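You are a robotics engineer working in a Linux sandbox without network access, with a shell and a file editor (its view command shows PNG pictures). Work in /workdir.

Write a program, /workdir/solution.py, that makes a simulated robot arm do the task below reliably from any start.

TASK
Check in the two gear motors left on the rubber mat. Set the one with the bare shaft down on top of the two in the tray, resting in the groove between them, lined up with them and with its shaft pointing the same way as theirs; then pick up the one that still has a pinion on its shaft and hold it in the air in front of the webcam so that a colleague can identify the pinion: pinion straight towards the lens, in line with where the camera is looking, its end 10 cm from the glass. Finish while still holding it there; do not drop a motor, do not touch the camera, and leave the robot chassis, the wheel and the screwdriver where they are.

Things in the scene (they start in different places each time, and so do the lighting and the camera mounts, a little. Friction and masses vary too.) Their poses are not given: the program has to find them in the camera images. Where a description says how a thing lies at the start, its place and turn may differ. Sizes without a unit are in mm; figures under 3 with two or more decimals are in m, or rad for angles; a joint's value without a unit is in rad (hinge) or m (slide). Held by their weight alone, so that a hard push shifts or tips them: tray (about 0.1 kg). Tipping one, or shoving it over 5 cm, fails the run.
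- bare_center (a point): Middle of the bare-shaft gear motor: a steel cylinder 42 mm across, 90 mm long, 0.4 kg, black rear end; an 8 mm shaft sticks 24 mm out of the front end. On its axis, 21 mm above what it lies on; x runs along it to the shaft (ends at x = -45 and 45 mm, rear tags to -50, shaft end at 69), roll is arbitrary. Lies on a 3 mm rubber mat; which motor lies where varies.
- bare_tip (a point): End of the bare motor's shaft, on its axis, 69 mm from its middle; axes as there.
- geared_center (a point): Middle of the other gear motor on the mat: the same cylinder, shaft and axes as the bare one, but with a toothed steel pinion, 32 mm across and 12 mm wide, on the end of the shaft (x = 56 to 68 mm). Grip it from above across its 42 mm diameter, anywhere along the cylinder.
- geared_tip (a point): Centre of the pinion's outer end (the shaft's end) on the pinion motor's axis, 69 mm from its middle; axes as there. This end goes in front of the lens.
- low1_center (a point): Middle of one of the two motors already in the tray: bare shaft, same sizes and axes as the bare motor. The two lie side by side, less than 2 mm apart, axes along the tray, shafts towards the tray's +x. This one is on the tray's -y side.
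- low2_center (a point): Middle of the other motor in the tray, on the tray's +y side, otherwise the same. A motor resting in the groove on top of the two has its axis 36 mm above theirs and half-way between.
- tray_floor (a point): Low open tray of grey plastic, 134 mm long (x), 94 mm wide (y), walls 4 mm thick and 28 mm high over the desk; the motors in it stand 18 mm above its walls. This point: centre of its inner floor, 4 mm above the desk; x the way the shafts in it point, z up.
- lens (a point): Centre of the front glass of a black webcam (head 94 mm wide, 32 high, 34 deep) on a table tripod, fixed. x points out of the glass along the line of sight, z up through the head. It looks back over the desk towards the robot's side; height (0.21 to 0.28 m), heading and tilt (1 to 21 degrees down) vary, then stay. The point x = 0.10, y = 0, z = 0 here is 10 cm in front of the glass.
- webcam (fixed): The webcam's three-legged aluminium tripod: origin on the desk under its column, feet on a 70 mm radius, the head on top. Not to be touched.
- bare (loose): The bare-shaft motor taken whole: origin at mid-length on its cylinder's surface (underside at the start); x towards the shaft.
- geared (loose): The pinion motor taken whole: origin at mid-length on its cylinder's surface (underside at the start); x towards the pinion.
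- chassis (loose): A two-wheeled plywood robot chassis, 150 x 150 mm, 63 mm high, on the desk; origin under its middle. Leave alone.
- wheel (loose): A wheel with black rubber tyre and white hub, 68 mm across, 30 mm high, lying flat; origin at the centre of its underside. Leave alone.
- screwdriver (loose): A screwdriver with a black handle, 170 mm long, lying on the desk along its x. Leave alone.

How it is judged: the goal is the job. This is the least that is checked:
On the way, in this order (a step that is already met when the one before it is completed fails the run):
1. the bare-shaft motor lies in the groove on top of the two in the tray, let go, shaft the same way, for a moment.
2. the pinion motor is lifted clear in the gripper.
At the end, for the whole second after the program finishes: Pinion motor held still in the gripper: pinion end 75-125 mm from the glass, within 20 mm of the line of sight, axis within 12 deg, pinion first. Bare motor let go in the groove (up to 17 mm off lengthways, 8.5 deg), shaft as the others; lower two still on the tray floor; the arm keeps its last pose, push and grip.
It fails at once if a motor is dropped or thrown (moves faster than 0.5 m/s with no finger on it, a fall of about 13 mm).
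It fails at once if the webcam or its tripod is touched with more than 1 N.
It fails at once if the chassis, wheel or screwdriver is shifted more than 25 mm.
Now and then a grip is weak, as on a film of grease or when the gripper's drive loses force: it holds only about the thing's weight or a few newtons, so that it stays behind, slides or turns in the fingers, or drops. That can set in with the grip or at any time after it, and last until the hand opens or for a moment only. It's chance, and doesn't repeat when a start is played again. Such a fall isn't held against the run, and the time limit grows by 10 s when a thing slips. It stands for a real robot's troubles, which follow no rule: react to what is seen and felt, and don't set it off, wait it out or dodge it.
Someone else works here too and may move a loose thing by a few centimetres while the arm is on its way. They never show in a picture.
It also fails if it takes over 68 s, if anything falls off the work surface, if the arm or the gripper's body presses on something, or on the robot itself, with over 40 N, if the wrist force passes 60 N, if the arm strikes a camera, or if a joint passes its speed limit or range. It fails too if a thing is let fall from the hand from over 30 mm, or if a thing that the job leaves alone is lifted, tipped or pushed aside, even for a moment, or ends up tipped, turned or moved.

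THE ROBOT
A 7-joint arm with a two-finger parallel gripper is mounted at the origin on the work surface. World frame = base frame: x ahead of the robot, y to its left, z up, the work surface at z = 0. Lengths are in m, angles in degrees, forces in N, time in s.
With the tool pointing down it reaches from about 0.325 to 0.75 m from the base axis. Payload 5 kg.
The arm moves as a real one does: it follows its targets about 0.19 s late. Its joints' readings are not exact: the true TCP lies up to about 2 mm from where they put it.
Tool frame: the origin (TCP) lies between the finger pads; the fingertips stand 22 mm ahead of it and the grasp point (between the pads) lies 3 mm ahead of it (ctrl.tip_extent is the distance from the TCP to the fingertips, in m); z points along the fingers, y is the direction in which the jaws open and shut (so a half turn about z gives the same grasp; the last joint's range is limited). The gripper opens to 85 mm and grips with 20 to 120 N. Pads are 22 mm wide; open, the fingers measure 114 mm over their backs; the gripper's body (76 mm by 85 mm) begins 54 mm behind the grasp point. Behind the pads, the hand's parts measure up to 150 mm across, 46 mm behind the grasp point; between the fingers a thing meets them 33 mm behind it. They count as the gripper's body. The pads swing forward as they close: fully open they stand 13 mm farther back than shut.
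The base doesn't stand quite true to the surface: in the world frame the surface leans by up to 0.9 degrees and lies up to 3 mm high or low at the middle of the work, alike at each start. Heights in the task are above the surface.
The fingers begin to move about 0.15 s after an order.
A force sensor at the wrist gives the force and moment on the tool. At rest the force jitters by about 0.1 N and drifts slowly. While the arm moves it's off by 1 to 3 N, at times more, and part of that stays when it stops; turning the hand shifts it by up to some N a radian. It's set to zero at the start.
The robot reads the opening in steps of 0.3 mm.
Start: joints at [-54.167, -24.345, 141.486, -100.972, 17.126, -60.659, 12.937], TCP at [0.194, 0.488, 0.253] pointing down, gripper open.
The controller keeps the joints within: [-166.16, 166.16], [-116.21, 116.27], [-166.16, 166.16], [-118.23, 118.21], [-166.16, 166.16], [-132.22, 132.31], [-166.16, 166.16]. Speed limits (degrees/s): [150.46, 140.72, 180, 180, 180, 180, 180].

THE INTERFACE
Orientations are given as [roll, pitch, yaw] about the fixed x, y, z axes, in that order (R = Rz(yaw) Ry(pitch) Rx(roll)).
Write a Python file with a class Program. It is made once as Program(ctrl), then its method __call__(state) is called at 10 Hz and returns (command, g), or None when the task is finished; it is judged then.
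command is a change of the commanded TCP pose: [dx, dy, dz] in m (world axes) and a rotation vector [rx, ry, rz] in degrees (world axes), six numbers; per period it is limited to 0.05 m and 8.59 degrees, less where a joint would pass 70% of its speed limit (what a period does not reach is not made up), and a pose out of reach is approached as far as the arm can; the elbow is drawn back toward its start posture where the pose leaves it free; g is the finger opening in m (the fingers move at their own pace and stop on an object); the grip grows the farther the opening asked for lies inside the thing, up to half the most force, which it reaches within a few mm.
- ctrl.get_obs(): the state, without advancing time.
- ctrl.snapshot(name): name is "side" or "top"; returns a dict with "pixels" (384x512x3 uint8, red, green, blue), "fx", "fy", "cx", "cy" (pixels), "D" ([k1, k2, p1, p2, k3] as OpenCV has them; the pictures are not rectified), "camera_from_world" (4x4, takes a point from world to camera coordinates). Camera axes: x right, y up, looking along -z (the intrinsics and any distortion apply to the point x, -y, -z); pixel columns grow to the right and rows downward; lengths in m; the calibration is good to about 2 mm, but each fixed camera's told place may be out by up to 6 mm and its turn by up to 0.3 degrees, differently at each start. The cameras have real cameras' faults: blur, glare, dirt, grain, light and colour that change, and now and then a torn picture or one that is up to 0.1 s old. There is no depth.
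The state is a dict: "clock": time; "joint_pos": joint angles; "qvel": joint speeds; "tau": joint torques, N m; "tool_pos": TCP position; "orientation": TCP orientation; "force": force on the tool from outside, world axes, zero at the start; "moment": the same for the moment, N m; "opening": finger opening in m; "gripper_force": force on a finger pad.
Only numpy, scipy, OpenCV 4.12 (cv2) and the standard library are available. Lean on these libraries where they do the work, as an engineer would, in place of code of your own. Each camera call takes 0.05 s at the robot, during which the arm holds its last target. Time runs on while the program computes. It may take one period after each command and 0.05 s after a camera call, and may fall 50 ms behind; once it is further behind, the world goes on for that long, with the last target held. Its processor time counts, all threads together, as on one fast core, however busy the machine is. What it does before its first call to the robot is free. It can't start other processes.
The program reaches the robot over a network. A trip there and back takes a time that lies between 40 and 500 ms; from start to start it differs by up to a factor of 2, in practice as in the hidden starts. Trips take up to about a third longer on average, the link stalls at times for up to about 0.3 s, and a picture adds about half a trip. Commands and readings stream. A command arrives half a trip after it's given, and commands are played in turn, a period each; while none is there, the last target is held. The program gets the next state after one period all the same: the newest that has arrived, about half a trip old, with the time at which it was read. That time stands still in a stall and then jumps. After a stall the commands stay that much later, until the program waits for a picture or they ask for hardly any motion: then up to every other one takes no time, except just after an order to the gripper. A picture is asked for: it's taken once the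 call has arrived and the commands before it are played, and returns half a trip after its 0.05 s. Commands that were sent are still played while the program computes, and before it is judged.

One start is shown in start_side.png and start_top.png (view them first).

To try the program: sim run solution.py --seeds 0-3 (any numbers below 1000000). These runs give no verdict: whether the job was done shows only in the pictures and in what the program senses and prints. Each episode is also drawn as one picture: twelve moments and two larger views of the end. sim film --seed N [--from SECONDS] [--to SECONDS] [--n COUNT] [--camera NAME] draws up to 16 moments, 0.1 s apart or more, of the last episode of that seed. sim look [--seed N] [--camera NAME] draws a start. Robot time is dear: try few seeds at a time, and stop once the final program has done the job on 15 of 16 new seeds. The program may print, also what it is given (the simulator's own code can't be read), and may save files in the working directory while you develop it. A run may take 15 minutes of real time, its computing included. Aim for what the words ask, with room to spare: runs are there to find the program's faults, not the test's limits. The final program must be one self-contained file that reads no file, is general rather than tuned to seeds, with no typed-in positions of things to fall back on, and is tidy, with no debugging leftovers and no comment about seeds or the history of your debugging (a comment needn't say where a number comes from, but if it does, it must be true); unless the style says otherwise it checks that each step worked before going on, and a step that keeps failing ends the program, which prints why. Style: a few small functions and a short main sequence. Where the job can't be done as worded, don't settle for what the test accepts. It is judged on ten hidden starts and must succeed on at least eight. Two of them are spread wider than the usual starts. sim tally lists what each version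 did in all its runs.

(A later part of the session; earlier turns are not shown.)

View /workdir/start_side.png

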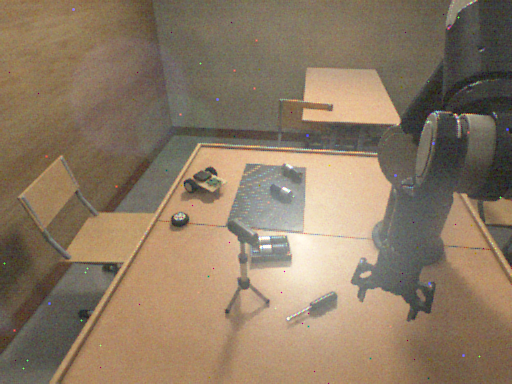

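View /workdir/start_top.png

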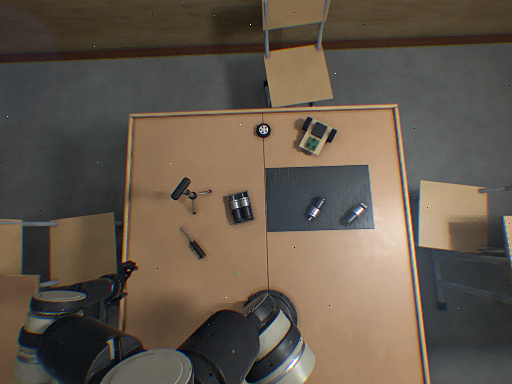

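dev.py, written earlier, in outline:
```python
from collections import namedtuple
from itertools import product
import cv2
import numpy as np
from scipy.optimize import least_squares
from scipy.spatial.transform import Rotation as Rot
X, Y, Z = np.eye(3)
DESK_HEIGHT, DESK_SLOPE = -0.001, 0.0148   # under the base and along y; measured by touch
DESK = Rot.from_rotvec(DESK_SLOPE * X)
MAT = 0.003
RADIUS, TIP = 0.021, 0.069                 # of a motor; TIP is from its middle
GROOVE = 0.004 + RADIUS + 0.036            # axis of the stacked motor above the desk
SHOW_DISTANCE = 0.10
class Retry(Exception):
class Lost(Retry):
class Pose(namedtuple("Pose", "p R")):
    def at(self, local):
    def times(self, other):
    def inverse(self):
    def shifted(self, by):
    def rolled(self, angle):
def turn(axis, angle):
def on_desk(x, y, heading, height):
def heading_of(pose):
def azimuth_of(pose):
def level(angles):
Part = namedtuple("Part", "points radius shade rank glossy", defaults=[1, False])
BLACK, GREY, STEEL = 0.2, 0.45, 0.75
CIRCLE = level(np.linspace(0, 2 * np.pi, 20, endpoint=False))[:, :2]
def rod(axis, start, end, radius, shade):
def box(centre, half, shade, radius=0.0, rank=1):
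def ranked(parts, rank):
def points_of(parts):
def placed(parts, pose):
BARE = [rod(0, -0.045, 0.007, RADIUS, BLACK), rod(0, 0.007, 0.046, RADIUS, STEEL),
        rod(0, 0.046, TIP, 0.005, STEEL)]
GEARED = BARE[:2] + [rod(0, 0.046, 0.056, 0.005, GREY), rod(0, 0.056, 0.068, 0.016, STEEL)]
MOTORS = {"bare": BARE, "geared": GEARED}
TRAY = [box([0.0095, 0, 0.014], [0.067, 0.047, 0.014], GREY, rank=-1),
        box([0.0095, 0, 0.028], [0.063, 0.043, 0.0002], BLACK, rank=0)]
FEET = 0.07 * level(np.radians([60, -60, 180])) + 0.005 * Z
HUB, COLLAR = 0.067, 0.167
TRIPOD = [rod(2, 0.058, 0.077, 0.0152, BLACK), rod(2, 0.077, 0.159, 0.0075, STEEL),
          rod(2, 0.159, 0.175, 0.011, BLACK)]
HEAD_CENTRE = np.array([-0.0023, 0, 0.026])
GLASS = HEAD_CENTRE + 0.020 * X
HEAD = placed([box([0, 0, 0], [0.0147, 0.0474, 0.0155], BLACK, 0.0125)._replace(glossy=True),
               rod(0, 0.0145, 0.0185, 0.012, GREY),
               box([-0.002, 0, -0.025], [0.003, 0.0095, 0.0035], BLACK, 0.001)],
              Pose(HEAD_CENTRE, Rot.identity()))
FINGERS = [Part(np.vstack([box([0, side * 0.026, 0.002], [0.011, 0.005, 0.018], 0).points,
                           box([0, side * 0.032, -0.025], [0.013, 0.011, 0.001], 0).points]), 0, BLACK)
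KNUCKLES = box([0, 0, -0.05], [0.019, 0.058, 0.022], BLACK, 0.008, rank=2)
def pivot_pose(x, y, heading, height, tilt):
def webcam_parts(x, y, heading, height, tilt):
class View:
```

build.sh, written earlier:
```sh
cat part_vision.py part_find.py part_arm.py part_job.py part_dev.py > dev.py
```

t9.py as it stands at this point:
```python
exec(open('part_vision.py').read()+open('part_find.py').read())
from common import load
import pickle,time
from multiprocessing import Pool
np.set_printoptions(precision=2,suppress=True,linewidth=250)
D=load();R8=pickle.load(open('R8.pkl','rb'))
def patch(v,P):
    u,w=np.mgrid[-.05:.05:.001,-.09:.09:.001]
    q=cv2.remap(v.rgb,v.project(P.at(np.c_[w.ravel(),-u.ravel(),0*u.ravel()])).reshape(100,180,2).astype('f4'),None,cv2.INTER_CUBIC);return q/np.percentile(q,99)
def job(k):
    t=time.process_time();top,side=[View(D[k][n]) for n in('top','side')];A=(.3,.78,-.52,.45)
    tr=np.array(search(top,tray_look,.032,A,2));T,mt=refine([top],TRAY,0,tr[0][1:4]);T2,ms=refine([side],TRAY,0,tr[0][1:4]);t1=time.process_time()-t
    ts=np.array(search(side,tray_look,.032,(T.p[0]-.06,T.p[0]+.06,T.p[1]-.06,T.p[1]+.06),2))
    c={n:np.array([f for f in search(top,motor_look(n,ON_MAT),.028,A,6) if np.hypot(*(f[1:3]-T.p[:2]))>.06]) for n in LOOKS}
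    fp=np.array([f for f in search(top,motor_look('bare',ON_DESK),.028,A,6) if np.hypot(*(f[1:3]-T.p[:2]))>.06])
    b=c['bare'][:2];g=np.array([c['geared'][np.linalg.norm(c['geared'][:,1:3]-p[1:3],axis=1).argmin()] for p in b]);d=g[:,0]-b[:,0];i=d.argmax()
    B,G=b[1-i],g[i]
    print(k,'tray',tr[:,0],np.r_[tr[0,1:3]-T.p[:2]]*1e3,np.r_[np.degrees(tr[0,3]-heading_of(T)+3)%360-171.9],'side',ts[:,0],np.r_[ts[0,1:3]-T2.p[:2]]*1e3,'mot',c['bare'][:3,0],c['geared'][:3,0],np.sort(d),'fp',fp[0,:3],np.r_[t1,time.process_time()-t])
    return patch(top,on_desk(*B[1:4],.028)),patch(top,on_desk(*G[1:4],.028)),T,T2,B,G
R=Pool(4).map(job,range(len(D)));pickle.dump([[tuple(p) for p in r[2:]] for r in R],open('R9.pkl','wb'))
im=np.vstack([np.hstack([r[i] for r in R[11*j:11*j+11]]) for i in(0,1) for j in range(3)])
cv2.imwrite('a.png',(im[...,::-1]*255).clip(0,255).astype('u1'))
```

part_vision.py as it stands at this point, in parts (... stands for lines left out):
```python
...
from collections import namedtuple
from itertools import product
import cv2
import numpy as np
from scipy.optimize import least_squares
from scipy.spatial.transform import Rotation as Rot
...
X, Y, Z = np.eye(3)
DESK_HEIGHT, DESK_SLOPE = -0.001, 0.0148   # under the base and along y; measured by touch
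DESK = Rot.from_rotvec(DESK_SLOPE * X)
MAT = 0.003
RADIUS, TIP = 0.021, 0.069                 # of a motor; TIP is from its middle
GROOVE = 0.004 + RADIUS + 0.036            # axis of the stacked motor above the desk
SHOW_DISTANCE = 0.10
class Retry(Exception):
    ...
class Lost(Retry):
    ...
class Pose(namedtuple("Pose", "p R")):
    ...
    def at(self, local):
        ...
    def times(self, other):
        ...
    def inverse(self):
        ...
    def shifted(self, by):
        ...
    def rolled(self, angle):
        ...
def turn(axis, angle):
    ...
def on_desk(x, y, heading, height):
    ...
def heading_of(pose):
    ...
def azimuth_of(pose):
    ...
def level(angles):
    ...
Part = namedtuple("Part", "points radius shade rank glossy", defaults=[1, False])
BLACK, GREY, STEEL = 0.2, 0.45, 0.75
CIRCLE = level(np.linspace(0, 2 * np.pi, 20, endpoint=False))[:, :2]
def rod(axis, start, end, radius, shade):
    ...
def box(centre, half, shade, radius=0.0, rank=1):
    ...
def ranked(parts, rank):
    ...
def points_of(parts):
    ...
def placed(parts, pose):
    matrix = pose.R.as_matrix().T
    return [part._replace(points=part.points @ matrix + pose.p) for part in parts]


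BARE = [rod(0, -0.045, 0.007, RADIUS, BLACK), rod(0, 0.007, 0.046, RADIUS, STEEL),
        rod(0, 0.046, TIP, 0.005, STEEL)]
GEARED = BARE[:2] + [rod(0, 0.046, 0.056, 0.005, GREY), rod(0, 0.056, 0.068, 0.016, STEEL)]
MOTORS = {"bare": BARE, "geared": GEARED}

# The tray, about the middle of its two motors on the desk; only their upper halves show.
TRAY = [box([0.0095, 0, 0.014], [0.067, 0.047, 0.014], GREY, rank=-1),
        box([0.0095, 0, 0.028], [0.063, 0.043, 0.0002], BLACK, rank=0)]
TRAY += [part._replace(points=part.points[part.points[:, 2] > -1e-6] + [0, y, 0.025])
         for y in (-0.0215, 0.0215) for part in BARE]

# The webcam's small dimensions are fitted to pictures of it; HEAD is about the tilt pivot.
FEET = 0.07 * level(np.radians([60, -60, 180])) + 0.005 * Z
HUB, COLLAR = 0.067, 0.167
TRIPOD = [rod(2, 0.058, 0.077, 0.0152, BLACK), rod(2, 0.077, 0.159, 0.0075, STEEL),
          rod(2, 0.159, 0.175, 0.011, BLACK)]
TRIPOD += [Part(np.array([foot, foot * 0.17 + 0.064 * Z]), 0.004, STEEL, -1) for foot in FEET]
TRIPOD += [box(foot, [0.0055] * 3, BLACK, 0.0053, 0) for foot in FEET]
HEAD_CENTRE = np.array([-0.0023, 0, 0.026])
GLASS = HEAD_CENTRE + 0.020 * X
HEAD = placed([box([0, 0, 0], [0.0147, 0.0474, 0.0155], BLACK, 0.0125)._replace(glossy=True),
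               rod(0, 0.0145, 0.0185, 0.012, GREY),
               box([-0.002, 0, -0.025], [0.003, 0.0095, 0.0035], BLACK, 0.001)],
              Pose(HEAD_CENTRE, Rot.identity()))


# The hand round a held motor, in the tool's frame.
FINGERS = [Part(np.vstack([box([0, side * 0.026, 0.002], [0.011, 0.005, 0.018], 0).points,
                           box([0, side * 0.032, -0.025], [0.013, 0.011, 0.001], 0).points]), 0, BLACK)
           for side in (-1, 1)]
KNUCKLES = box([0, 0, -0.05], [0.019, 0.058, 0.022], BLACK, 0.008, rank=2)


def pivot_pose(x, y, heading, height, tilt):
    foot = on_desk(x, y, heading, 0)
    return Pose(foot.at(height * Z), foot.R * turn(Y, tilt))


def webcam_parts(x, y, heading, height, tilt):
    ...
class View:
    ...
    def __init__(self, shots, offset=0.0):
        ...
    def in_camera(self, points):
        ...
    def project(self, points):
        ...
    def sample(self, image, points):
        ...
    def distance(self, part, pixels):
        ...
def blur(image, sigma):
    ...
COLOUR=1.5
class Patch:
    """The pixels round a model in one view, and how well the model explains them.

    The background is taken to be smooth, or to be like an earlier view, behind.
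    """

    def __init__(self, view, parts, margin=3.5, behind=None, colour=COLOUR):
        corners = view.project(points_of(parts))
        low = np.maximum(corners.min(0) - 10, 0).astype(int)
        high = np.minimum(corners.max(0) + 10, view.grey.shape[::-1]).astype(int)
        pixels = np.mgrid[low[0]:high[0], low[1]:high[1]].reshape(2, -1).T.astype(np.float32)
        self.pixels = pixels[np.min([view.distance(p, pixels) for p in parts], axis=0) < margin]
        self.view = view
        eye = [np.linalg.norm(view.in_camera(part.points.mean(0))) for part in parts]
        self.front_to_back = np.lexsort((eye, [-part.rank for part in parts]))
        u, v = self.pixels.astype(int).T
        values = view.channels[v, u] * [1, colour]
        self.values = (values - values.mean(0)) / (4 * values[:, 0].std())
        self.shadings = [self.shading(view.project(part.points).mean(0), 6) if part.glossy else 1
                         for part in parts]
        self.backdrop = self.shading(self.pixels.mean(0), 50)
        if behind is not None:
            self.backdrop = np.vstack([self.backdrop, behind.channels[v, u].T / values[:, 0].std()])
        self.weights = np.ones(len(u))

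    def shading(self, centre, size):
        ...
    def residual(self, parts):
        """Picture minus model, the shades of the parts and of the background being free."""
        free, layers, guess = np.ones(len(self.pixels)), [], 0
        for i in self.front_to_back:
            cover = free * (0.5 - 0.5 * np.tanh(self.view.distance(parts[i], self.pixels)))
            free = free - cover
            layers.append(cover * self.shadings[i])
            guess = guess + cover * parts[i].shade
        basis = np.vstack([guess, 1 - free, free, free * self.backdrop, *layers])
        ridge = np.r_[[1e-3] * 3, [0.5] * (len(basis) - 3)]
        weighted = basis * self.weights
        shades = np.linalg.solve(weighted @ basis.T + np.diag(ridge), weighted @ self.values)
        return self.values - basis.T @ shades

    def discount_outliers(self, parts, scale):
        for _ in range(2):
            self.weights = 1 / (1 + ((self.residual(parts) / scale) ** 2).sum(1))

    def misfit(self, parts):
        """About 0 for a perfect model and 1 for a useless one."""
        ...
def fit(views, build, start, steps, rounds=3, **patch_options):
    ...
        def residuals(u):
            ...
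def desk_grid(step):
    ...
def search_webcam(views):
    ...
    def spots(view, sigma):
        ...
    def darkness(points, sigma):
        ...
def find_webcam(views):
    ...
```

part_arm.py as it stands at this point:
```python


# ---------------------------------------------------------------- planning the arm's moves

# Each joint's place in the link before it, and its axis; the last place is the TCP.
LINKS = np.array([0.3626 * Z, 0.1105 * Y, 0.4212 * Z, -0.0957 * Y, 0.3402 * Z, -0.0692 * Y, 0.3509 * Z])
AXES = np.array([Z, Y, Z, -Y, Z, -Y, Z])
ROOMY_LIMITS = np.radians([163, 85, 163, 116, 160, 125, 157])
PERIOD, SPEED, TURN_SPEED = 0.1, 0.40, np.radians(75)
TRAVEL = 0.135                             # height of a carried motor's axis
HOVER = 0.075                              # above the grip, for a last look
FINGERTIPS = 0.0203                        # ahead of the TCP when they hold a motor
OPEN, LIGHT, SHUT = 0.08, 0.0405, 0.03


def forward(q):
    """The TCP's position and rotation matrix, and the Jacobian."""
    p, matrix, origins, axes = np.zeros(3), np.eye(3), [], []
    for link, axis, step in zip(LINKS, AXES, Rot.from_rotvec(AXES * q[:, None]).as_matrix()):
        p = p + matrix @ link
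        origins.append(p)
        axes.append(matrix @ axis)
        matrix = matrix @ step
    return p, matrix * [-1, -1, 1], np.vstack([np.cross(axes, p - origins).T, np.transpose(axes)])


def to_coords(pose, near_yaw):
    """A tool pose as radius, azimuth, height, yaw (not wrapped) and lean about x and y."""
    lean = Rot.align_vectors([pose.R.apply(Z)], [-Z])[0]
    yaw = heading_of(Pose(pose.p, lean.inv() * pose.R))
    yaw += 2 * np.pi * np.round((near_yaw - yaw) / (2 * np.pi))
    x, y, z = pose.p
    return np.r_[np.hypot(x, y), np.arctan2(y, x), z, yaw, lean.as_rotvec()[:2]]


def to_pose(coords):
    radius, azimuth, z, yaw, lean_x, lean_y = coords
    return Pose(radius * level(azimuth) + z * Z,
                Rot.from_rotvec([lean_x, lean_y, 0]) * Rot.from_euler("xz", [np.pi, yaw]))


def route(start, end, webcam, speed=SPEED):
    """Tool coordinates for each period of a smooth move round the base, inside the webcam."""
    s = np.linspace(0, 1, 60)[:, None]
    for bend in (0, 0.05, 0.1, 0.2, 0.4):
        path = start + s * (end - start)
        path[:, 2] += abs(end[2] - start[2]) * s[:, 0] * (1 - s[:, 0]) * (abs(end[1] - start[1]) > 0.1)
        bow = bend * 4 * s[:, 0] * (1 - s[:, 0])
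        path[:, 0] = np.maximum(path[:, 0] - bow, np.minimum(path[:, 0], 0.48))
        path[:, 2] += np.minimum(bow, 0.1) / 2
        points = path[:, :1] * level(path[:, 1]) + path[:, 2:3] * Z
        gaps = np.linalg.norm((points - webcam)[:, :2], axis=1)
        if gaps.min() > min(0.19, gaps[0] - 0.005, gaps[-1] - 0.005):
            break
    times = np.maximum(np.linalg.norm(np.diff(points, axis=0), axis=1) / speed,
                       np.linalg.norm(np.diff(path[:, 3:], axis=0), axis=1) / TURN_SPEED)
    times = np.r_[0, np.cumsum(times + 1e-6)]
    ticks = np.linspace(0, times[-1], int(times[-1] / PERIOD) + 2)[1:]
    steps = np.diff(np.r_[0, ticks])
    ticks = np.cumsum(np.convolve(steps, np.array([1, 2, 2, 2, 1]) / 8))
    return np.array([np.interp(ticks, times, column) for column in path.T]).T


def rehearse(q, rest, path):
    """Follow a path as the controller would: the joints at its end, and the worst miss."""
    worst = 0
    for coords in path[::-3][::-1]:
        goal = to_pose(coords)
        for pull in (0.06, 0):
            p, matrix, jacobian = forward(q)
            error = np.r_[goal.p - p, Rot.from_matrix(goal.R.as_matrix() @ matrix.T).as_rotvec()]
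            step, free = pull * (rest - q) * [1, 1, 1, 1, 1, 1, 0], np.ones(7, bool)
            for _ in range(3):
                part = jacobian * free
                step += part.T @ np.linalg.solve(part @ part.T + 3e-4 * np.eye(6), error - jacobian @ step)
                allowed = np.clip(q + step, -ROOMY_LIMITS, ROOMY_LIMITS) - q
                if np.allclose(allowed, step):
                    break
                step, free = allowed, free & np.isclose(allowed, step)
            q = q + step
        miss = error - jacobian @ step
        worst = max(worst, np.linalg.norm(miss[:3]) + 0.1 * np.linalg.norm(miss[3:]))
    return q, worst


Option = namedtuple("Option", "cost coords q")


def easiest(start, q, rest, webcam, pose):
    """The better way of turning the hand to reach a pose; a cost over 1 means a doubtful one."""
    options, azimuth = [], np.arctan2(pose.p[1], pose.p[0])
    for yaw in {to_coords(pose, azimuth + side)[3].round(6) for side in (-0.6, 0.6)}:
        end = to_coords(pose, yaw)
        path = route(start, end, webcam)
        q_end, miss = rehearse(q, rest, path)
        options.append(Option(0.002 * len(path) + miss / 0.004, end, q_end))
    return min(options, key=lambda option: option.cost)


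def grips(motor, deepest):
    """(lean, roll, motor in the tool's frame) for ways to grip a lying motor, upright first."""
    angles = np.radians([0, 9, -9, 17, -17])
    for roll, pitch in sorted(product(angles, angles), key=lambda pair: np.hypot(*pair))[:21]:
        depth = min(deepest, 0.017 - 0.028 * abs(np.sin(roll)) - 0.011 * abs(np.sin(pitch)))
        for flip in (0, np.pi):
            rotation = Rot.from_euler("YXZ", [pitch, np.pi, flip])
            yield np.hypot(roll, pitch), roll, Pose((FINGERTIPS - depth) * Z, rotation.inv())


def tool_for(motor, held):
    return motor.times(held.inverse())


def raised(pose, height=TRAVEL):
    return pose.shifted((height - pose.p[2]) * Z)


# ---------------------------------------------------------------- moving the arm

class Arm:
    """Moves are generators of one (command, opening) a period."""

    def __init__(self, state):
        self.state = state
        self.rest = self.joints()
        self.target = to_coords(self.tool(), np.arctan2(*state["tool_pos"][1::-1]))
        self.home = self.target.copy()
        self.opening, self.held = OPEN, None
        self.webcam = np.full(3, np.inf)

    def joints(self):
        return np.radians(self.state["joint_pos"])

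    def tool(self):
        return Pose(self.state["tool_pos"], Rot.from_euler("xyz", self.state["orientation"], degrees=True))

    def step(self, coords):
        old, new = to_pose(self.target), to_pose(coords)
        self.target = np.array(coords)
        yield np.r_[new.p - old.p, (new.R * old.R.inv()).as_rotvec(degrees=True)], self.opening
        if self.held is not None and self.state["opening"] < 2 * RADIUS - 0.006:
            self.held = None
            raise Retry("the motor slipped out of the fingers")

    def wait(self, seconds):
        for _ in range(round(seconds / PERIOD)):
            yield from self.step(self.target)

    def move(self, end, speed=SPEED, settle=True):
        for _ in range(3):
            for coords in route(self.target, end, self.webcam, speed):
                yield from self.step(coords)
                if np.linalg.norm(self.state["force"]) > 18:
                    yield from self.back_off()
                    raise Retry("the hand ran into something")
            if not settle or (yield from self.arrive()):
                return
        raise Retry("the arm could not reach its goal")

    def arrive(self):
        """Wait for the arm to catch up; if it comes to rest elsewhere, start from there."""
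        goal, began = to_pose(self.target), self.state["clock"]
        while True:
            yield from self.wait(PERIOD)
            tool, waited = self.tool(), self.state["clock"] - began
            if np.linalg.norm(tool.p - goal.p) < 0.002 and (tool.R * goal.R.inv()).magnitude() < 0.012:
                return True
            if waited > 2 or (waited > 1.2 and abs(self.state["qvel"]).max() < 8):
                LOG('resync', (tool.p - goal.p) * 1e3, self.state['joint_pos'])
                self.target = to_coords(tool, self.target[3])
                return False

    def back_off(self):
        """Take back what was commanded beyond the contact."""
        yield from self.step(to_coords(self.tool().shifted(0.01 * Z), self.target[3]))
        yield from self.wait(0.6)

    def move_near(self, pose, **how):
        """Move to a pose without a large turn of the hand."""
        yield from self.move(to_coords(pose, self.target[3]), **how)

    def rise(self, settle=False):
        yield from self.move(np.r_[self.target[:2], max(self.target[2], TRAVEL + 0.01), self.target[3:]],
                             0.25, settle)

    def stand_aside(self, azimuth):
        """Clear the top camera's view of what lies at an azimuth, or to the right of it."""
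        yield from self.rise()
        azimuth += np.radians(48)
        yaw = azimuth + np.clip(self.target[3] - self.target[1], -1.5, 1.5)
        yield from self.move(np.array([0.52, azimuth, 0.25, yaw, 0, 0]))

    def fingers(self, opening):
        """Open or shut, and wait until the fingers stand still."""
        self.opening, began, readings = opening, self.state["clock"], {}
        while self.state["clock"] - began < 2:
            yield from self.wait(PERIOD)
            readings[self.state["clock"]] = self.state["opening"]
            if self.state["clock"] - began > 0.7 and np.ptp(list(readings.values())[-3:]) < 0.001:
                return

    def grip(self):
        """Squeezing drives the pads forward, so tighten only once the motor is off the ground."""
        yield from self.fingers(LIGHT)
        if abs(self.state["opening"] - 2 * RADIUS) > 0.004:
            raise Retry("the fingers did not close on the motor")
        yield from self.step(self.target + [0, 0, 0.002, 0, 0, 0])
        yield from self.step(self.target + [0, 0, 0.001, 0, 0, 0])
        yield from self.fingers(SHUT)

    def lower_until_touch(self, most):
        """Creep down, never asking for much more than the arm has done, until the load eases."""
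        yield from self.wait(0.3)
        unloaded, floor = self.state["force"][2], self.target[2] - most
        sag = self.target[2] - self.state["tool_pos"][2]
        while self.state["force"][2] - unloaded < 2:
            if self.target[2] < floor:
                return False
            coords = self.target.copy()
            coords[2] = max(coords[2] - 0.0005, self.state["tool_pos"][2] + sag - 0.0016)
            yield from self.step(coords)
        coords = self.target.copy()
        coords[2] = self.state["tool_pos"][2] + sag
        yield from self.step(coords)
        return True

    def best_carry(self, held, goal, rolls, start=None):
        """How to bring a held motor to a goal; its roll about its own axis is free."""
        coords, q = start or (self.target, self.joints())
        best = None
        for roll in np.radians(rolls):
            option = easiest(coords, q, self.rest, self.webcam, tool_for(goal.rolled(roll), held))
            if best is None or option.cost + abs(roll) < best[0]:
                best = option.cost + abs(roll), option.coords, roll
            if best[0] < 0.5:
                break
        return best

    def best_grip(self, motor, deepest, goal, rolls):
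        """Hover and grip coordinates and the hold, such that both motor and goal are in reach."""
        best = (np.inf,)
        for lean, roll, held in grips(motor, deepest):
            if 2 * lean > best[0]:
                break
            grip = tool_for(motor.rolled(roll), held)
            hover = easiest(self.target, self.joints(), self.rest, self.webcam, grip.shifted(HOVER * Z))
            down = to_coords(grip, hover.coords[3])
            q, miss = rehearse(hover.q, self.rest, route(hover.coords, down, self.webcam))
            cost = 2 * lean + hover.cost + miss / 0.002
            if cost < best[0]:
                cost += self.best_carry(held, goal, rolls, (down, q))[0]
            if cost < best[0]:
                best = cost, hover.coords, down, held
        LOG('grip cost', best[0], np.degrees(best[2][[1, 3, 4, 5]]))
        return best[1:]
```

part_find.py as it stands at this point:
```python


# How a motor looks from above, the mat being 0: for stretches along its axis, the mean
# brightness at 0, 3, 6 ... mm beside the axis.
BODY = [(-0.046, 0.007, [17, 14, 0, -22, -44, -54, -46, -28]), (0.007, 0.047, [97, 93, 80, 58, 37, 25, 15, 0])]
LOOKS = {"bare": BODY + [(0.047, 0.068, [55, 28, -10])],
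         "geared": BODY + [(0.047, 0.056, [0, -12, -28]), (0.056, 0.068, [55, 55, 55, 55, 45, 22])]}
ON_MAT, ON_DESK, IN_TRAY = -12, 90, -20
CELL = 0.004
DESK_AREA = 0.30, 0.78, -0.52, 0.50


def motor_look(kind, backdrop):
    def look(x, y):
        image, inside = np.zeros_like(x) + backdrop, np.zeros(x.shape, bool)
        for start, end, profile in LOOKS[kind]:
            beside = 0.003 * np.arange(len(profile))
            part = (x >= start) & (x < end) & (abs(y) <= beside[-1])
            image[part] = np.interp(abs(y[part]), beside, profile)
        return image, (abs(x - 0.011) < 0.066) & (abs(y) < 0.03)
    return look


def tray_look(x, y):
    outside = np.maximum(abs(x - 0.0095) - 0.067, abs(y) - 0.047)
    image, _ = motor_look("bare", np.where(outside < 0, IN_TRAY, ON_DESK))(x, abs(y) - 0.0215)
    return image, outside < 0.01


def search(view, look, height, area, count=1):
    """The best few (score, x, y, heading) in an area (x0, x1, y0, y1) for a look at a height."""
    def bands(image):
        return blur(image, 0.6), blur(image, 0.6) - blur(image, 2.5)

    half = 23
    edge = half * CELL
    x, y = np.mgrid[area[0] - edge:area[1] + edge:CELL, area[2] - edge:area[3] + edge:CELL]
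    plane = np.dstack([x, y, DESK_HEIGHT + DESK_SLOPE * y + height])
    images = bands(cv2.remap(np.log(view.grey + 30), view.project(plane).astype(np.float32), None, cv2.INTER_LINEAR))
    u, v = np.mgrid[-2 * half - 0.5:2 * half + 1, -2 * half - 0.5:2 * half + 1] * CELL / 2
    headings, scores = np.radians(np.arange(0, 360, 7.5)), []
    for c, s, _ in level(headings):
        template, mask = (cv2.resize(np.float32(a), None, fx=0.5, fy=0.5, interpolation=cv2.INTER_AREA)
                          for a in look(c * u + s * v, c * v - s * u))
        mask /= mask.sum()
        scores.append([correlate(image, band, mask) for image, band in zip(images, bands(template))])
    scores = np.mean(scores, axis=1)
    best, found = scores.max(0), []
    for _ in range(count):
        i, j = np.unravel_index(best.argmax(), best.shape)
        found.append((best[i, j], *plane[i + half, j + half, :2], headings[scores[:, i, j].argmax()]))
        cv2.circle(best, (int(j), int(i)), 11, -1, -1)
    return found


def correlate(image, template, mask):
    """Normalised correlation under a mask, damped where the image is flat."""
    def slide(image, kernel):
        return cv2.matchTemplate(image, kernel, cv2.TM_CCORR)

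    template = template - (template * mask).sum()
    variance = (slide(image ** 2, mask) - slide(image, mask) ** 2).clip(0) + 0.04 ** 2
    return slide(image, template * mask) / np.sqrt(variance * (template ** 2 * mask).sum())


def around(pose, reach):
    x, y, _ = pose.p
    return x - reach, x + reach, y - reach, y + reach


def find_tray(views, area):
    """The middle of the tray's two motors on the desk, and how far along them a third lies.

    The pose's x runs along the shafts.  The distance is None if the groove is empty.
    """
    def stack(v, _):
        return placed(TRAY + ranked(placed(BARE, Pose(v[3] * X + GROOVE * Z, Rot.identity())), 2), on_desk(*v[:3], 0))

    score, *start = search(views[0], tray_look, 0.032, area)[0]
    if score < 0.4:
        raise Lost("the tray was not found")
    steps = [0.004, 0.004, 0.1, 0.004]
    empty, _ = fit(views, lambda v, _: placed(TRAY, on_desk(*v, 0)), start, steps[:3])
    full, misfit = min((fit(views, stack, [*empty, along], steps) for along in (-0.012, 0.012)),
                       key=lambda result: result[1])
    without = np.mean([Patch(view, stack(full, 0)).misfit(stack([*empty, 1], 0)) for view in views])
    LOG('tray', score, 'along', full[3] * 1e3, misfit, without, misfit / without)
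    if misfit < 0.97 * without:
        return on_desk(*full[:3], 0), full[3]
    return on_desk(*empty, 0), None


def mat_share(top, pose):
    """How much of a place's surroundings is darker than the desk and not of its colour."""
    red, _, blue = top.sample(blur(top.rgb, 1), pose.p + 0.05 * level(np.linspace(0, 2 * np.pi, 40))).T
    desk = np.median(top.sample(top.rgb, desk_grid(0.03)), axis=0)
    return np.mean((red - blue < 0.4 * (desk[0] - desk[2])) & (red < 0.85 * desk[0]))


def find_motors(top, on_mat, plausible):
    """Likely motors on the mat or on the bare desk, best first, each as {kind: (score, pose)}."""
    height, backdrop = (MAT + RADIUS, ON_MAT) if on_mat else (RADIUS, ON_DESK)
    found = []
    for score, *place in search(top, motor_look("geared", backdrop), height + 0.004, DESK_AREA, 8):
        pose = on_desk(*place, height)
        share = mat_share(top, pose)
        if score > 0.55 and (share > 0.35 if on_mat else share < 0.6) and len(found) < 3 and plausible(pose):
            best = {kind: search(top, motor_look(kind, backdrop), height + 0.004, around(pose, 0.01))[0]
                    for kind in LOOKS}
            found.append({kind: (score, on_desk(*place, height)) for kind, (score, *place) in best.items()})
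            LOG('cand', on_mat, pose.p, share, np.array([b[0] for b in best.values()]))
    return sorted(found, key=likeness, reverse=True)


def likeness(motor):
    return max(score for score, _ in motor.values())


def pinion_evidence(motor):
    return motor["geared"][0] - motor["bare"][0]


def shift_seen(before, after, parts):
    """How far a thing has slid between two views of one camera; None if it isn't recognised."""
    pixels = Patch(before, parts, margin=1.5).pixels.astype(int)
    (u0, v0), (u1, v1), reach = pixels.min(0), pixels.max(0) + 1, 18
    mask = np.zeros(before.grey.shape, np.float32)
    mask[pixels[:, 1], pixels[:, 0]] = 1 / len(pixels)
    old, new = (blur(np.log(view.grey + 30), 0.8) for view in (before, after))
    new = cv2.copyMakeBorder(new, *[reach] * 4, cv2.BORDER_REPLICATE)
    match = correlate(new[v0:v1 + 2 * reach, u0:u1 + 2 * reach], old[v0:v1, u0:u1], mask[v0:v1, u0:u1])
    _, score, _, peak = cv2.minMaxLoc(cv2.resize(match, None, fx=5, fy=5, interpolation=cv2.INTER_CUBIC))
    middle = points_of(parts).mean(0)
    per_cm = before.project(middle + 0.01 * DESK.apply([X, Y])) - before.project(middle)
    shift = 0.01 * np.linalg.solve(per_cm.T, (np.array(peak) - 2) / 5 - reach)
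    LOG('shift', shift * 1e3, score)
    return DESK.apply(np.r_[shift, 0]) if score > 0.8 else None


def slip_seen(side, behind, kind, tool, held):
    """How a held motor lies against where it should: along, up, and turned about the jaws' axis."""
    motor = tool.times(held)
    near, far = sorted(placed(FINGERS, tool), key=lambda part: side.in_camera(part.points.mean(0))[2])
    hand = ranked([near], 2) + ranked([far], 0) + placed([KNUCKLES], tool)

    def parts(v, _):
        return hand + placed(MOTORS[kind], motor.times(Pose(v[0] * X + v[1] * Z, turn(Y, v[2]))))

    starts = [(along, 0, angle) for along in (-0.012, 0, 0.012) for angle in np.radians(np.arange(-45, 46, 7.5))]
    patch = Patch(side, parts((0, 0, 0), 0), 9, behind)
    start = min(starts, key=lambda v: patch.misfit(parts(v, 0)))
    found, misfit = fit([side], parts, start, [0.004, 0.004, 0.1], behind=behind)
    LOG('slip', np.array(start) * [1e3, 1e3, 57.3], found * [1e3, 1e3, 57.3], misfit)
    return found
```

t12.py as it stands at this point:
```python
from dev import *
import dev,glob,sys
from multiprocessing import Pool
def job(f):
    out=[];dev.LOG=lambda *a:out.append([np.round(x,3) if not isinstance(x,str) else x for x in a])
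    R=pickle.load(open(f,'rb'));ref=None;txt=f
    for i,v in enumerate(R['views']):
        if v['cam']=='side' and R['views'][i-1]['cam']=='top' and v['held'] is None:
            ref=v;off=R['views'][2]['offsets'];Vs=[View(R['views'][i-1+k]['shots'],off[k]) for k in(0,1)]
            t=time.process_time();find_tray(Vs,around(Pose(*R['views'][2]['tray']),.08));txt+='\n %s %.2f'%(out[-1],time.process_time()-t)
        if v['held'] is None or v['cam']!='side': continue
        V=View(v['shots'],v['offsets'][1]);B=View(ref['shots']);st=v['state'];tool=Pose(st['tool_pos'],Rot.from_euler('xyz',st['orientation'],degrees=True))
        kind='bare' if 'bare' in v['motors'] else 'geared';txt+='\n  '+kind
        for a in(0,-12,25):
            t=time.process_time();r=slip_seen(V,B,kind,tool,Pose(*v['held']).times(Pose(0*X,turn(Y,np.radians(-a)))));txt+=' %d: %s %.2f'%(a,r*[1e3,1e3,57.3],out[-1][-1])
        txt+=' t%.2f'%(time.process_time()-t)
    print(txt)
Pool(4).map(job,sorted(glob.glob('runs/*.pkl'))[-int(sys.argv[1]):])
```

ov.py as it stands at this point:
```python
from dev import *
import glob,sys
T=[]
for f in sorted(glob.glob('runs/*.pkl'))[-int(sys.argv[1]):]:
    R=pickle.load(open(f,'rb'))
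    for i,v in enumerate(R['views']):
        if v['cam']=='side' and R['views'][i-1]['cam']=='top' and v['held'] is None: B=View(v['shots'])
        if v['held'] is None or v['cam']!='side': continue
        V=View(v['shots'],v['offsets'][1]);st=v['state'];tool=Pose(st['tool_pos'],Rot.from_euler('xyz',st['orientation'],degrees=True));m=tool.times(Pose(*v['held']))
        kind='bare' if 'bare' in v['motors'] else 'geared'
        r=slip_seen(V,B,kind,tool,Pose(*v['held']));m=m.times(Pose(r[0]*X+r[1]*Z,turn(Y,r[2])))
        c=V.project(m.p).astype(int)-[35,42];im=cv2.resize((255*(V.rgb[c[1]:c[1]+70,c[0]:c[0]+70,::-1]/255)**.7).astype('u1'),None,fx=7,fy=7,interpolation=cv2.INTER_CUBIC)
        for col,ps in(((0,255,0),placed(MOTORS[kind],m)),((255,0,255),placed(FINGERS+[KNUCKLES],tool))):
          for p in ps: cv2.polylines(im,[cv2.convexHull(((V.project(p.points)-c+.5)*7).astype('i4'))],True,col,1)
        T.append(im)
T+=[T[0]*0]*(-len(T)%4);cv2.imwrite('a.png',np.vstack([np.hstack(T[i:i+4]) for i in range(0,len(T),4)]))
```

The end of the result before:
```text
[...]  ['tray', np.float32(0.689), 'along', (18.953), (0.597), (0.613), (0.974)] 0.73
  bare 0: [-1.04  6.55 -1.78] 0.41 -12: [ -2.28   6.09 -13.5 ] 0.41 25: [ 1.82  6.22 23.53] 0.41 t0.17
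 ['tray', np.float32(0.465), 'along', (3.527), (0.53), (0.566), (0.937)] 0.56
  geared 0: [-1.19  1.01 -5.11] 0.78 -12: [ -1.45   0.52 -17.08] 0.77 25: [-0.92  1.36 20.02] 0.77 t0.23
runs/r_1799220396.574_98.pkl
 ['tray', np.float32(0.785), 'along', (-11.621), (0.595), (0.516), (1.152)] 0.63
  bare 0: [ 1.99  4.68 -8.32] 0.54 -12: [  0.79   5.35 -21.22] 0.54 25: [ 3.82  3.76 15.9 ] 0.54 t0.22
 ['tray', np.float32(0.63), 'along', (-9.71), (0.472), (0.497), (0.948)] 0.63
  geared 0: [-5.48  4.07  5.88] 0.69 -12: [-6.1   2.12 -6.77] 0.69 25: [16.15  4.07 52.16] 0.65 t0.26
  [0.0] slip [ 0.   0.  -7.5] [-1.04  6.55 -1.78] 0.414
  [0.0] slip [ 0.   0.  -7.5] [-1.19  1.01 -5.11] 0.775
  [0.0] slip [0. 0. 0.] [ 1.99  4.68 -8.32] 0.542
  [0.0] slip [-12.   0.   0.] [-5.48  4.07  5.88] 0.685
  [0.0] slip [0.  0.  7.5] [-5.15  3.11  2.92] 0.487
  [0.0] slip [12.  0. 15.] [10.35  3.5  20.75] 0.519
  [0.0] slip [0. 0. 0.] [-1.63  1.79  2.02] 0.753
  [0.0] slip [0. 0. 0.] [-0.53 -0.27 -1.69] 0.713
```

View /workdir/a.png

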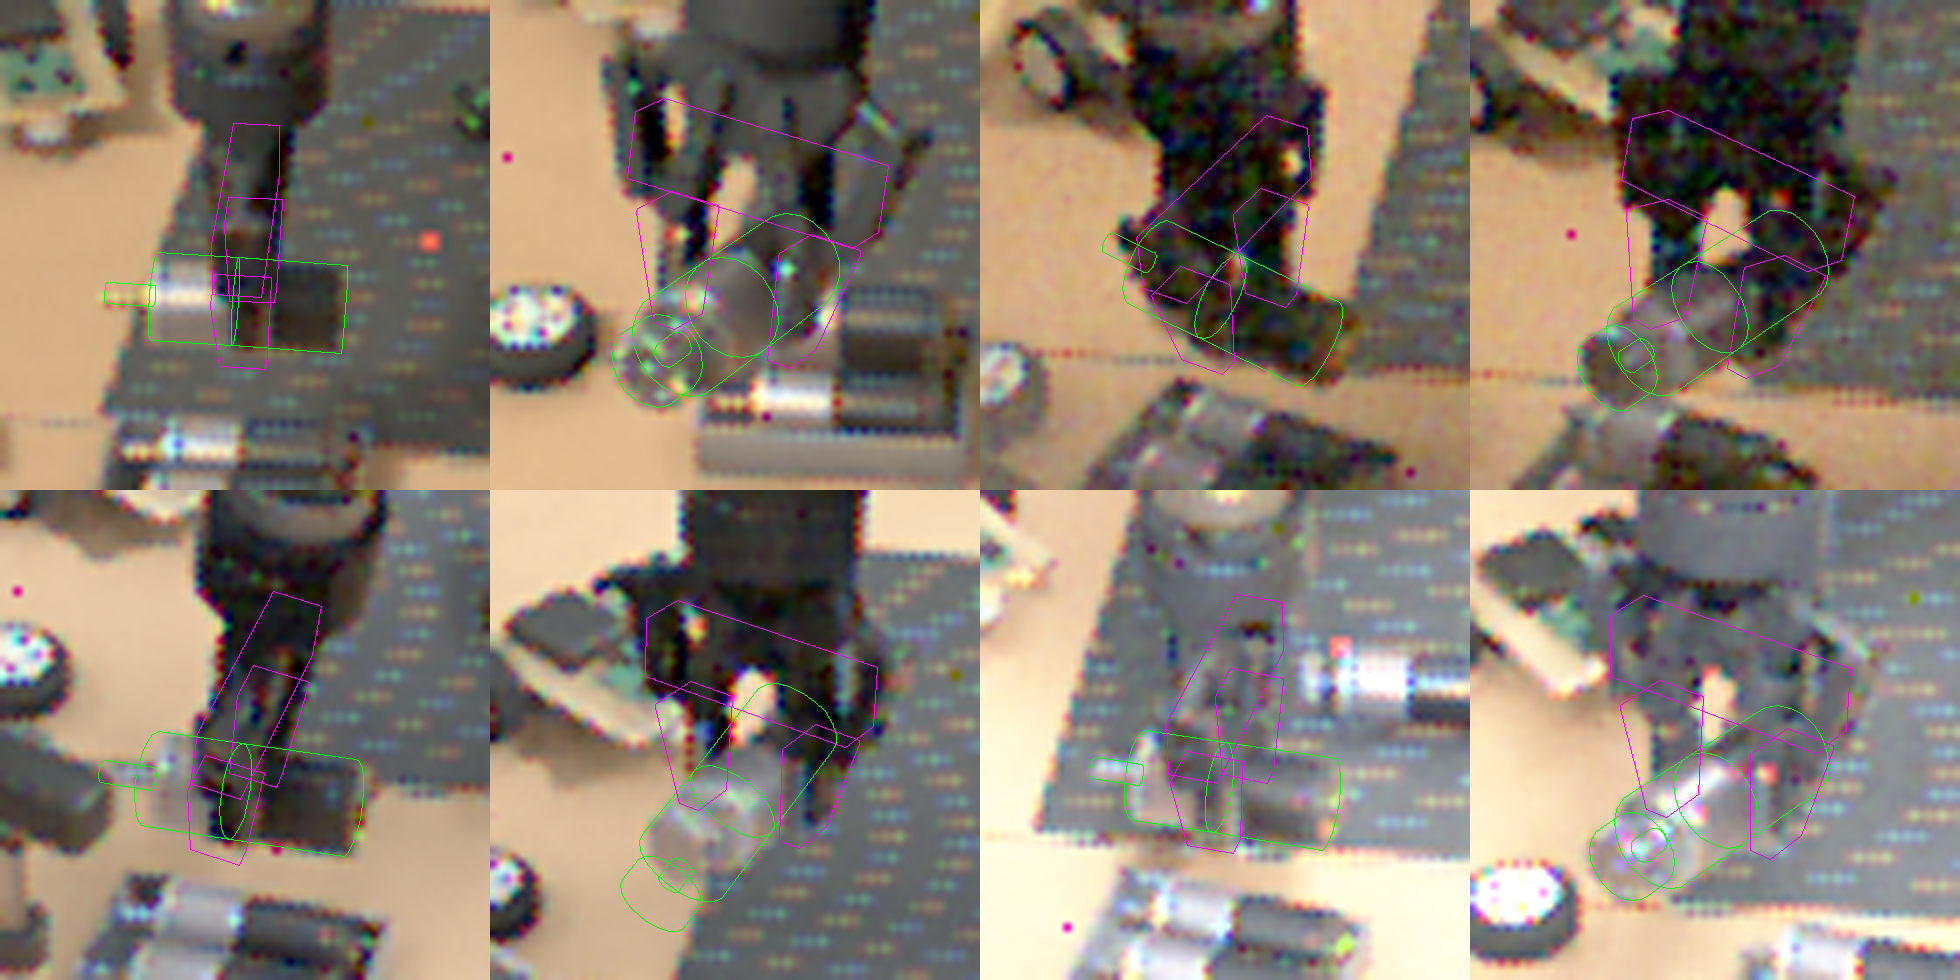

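```bash
cd /workdir; python3 - <<'E'
s=open('part_vision.py').read()
a=s.index("# The hand round");b=s.index("def pivot_pose")
s=s[:a]+'''

def finger(side):
    """A pad and its linkage when they hold a motor, in the tool's frame."""
    outline = np.array([[18, 10, -55], [16, 27, -18], [13, 42, -18], [12, 62, -45], [12, 56, -70]]) / 1000
    return [box([0, side * 0.0245, 0.002], [0.011, 0.0045, 0.018], BLACK),
            Part(np.vstack([outline * [1, side, 1], outline * [-1, side, 1]]), 0, BLACK)]


PALM = [box([0, 0, -0.075], [0.03, 0.04, 0.025], BLACK, 0.012), rod(2, -0.25, -0.085, 0.04, BLACK)]


'''+s[b:]
s=s.replace("STEEL, -1) for","STEEL, -1) for").replace("\n\n\n\ndef finger","\n\n\ndef finger")
s=s.replace("colour=COLOUR):","colour=COLOUR, window=None):\n        window = window or parts")
s=s.replace("""        corners = view.project(points_of(parts))
        low = np.maximum(corners.min(0) - 10, 0).astype(int)
        high = np.minimum(corners.max(0) + 10,""","""        corners = view.project(points_of(window))
        low = np.maximum(corners.min(0) - margin - 6, 0).astype(int)
        high = np.minimum(corners.max(0) + margin + 6,""").replace("for p in parts], axis=0) < margin","for p in window], axis=0) < margin")
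a=s.index("        basis = np.vstack([guess");b=s.index("    def discount")
s=s[:a]+'''        basis = np.vstack([1 - free, free, free * self.backdrop, guess, *layers])
        brightness = self.unexplained(basis, 0)
        return np.c_[brightness, self.unexplained(basis[:2 + len(self.backdrop)], 1)]

    def unexplained(self, basis, channel):
        ridge = np.full(len(basis), 0.5)
        ridge[:3 + len(self.backdrop)] = 0.02
        weighted, values = basis * self.weights, self.values[:, channel]
        return values - np.linalg.solve(weighted @ basis.T + np.diag(ridge), weighted @ values) @ basis

'''+s[b:]
open('part_vision.py','w').write(s)
s=open('part_find.py').read()
s=s[:s.index('def slip_seen')]+'''def slip_seen(side, behind, kind, tool, held):
    """Where the side camera sees a held motor, and how far it has turned in the fingers."""
    near = np.sign(side.in_camera(tool.at(-Y))[2] - side.in_camera(tool.at(Y))[2])
    hand = ranked(finger(-near), 0) + ranked(finger(near), 2) + ranked(PALM, 3)
    across, up = 1 * side.extrinsic[:2, :3]

    def poses(v):
        seen = tool.shifted(v[0] * across + v[1] * up)
        return seen, seen.times(held).times(Pose(v[2] * X, turn(Y, v[3])))

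    def parts(v, _=0):
        seen, motor = poses(v)
        return placed(hand, seen) + placed(MOTORS[kind], motor)

    window = dict(window=[box(tool.times(held).p, [0.001] * 3, 0)], margin=27, behind=behind)
    steps = [0.004, 0.004, 0.004, 0.1]
    straight, misfit = fit([side], lambda v, _: parts([*v, 0]), [0, 0, 0], steps[:3], **window)
    patch = Patch(side, parts([*straight, 0]), **window)
    start = min(([*straight, angle] for angle in np.radians(np.arange(-50, 51, 10))),
                key=lambda v: patch.misfit(parts(v)))
    turned, better = fit([side], parts, start, steps, **window)
    LOG('slip', straight * 1e3, turned * [1e3, 1e3, 1e3, 57.3], misfit, better / misfit)
    global DBG; DBG = parts(turned)
    return poses([*straight, 0])[1], turned[3] if better < 0.95 * misfit else 0.0
'''
open('part_find.py','w').write(s)
s=open('t12.py').read()
s=s.replace("txt+=' %d: %s %.2f'%(a,r*[1e3,1e3,57.3],out[-1][-1])","txt+=' | %d: %s %s %.2f'%(a,out[-1][1].round(0),out[-1][2].round(0),out[-1][-1]);txt+=(' ax %.1f'%(1e3*tool.times(Pose(*v['held'])).inverse().at(r[0].p)[0]))*(a==0)")
open('t12.py','w').write(s)
s=open('ov.py').read()
s=s.replace(";m=m.times(Pose(r[0]*X+r[1]*Z,turn(Y,r[2])))",";import dev").replace("placed(MOTORS[kind],m)","dev.DBG[6:]").replace("placed(FINGERS+[KNUCKLES],tool)","dev.DBG[:6]")
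open('ov.py','w').write(s)
E
sh build.sh; export OMP_NUM_THREADS=1 OPENBLAS_NUM_THREADS=1; python3 t12.py 4 | sed 's/np.float64//g'; python3 ov.py 4 >/dev/null
```

View /workdir/a.png

```text
runs/r_1799220396.946_15.pkl
 ['tray', np.float32(0.74), 'along', (-10.007), (0.597), (0.526), (1.133)] 0.76
  bare | 0: [-2. -1. -4.] [-1. -2. -4.  4.] 0.99 ax -2.2 | -12: [-1. -2. -3.] [-2. -2. -4. -8.] 0.98 | 25: [-2. -2.  5.] [-1. -3. -3. 29.] 0.97 t0.27
 ['tray', np.float32(0.55), 'along', (-4.148), (0.488), (0.523), (0.933)] 0.76
  geared | 0: [ 1. -2.  1.] [ 1. -3.  1.  2.] 1.00 ax -0.3 | -12: [ 0. -6. -2.] [ 1. -4.  1. -8.] 0.96 | 25: [ 3.  3. -6.] [ 1. -3. -2. 27.] 0.74 t0.38
runs/r_1799220396.574_98.pkl
 ['tray', np.float32(0.785), 'along', (-14.073), (0.622), (0.545), (1.142)] 0.71
  bare | 0: [-1. -2. -8.] [ -0.  -4.  -4. -13.] 0.93 ax -6.4 | -12: [-1.  1. -4.] [ -0.  -4.  -2. -25.] 0.81 | 25: [-0. -5. -1.] [-0. -5. -1. 10.] 0.95 t0.27
 ['tray', np.float32(0.63), 'along', (-11.538), (0.493), (0.515), (0.956)] 0.72
  geared | 0: [ 3. -1. -2.] [ 3. -3. -3.  4.] 0.97 ax -4.4 | -12: [ 3. -5. -3.] [ 3. -4. -2. -6.] 0.95 | 25: [  3.   1. -10.] [ 3. -3. -6. 27.] 0.62 t0.40
runs/r_1799220396.757_541.pkl
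 ['tray', np.float32(0.744), 'along', (-9.634), (0.571), (0.48), (1.188)] 0.89
  bare | 0: [ 6. -2. -0.] [ 8. -2.  1.  2.] 0.98 ax -5.9 | -12: [ 6. -3.  2.] [  9.  -2.   3. -10.] 0.87 | 25: [ 6. -5. -1.] [ 7. -3. -1. 27.] 0.78 t0.34
 ['tray', np.float32(0.652), 'along', (-8.288), (0.451), (0.501), (0.901)] 0.73
  geared | 0: [ 4. -2. -6.] [ 4. -3. -7.  3.] 0.99 ax -8.1 | -12: [ 3. -4. -7.] [ 4. -4. -5. -7.] 0.97 | 25: [  2.   1. -10.] [  2.  -4. -12.  26.] 0.74 t0.40
runs/r_1799220396.554_166.pkl
 ['tray', np.float32(0.689), 'along', (-3.317), (0.644), (0.648), (0.993)] 0.88
  bare | 0: [ 8. -3.  7.] [14. -4. 15.  2.] 0.96 ax -0.5 | -12: [10. -5. 10.] [19. -8. 21. -8.] 0.91 | 25: [9. 4. 4.] [18.  9. 18. 50.] 0.86 t0.37
 ['tray', np.float32(0.465), 'along', (1.354), (0.574), (0.596), (0.964)] 0.81
  geared | 0: [ 1. -4. -3.] [ 1. -5. -2.  1.] 0.99 ax -4.8 | -12: [ 0. -6. -8.] [  1.  -6.  -1. -11.] 0.89 | 25: [ 1. -0. -4.] [ 0. -5. -6. 25.] 0.69 t0.49
```

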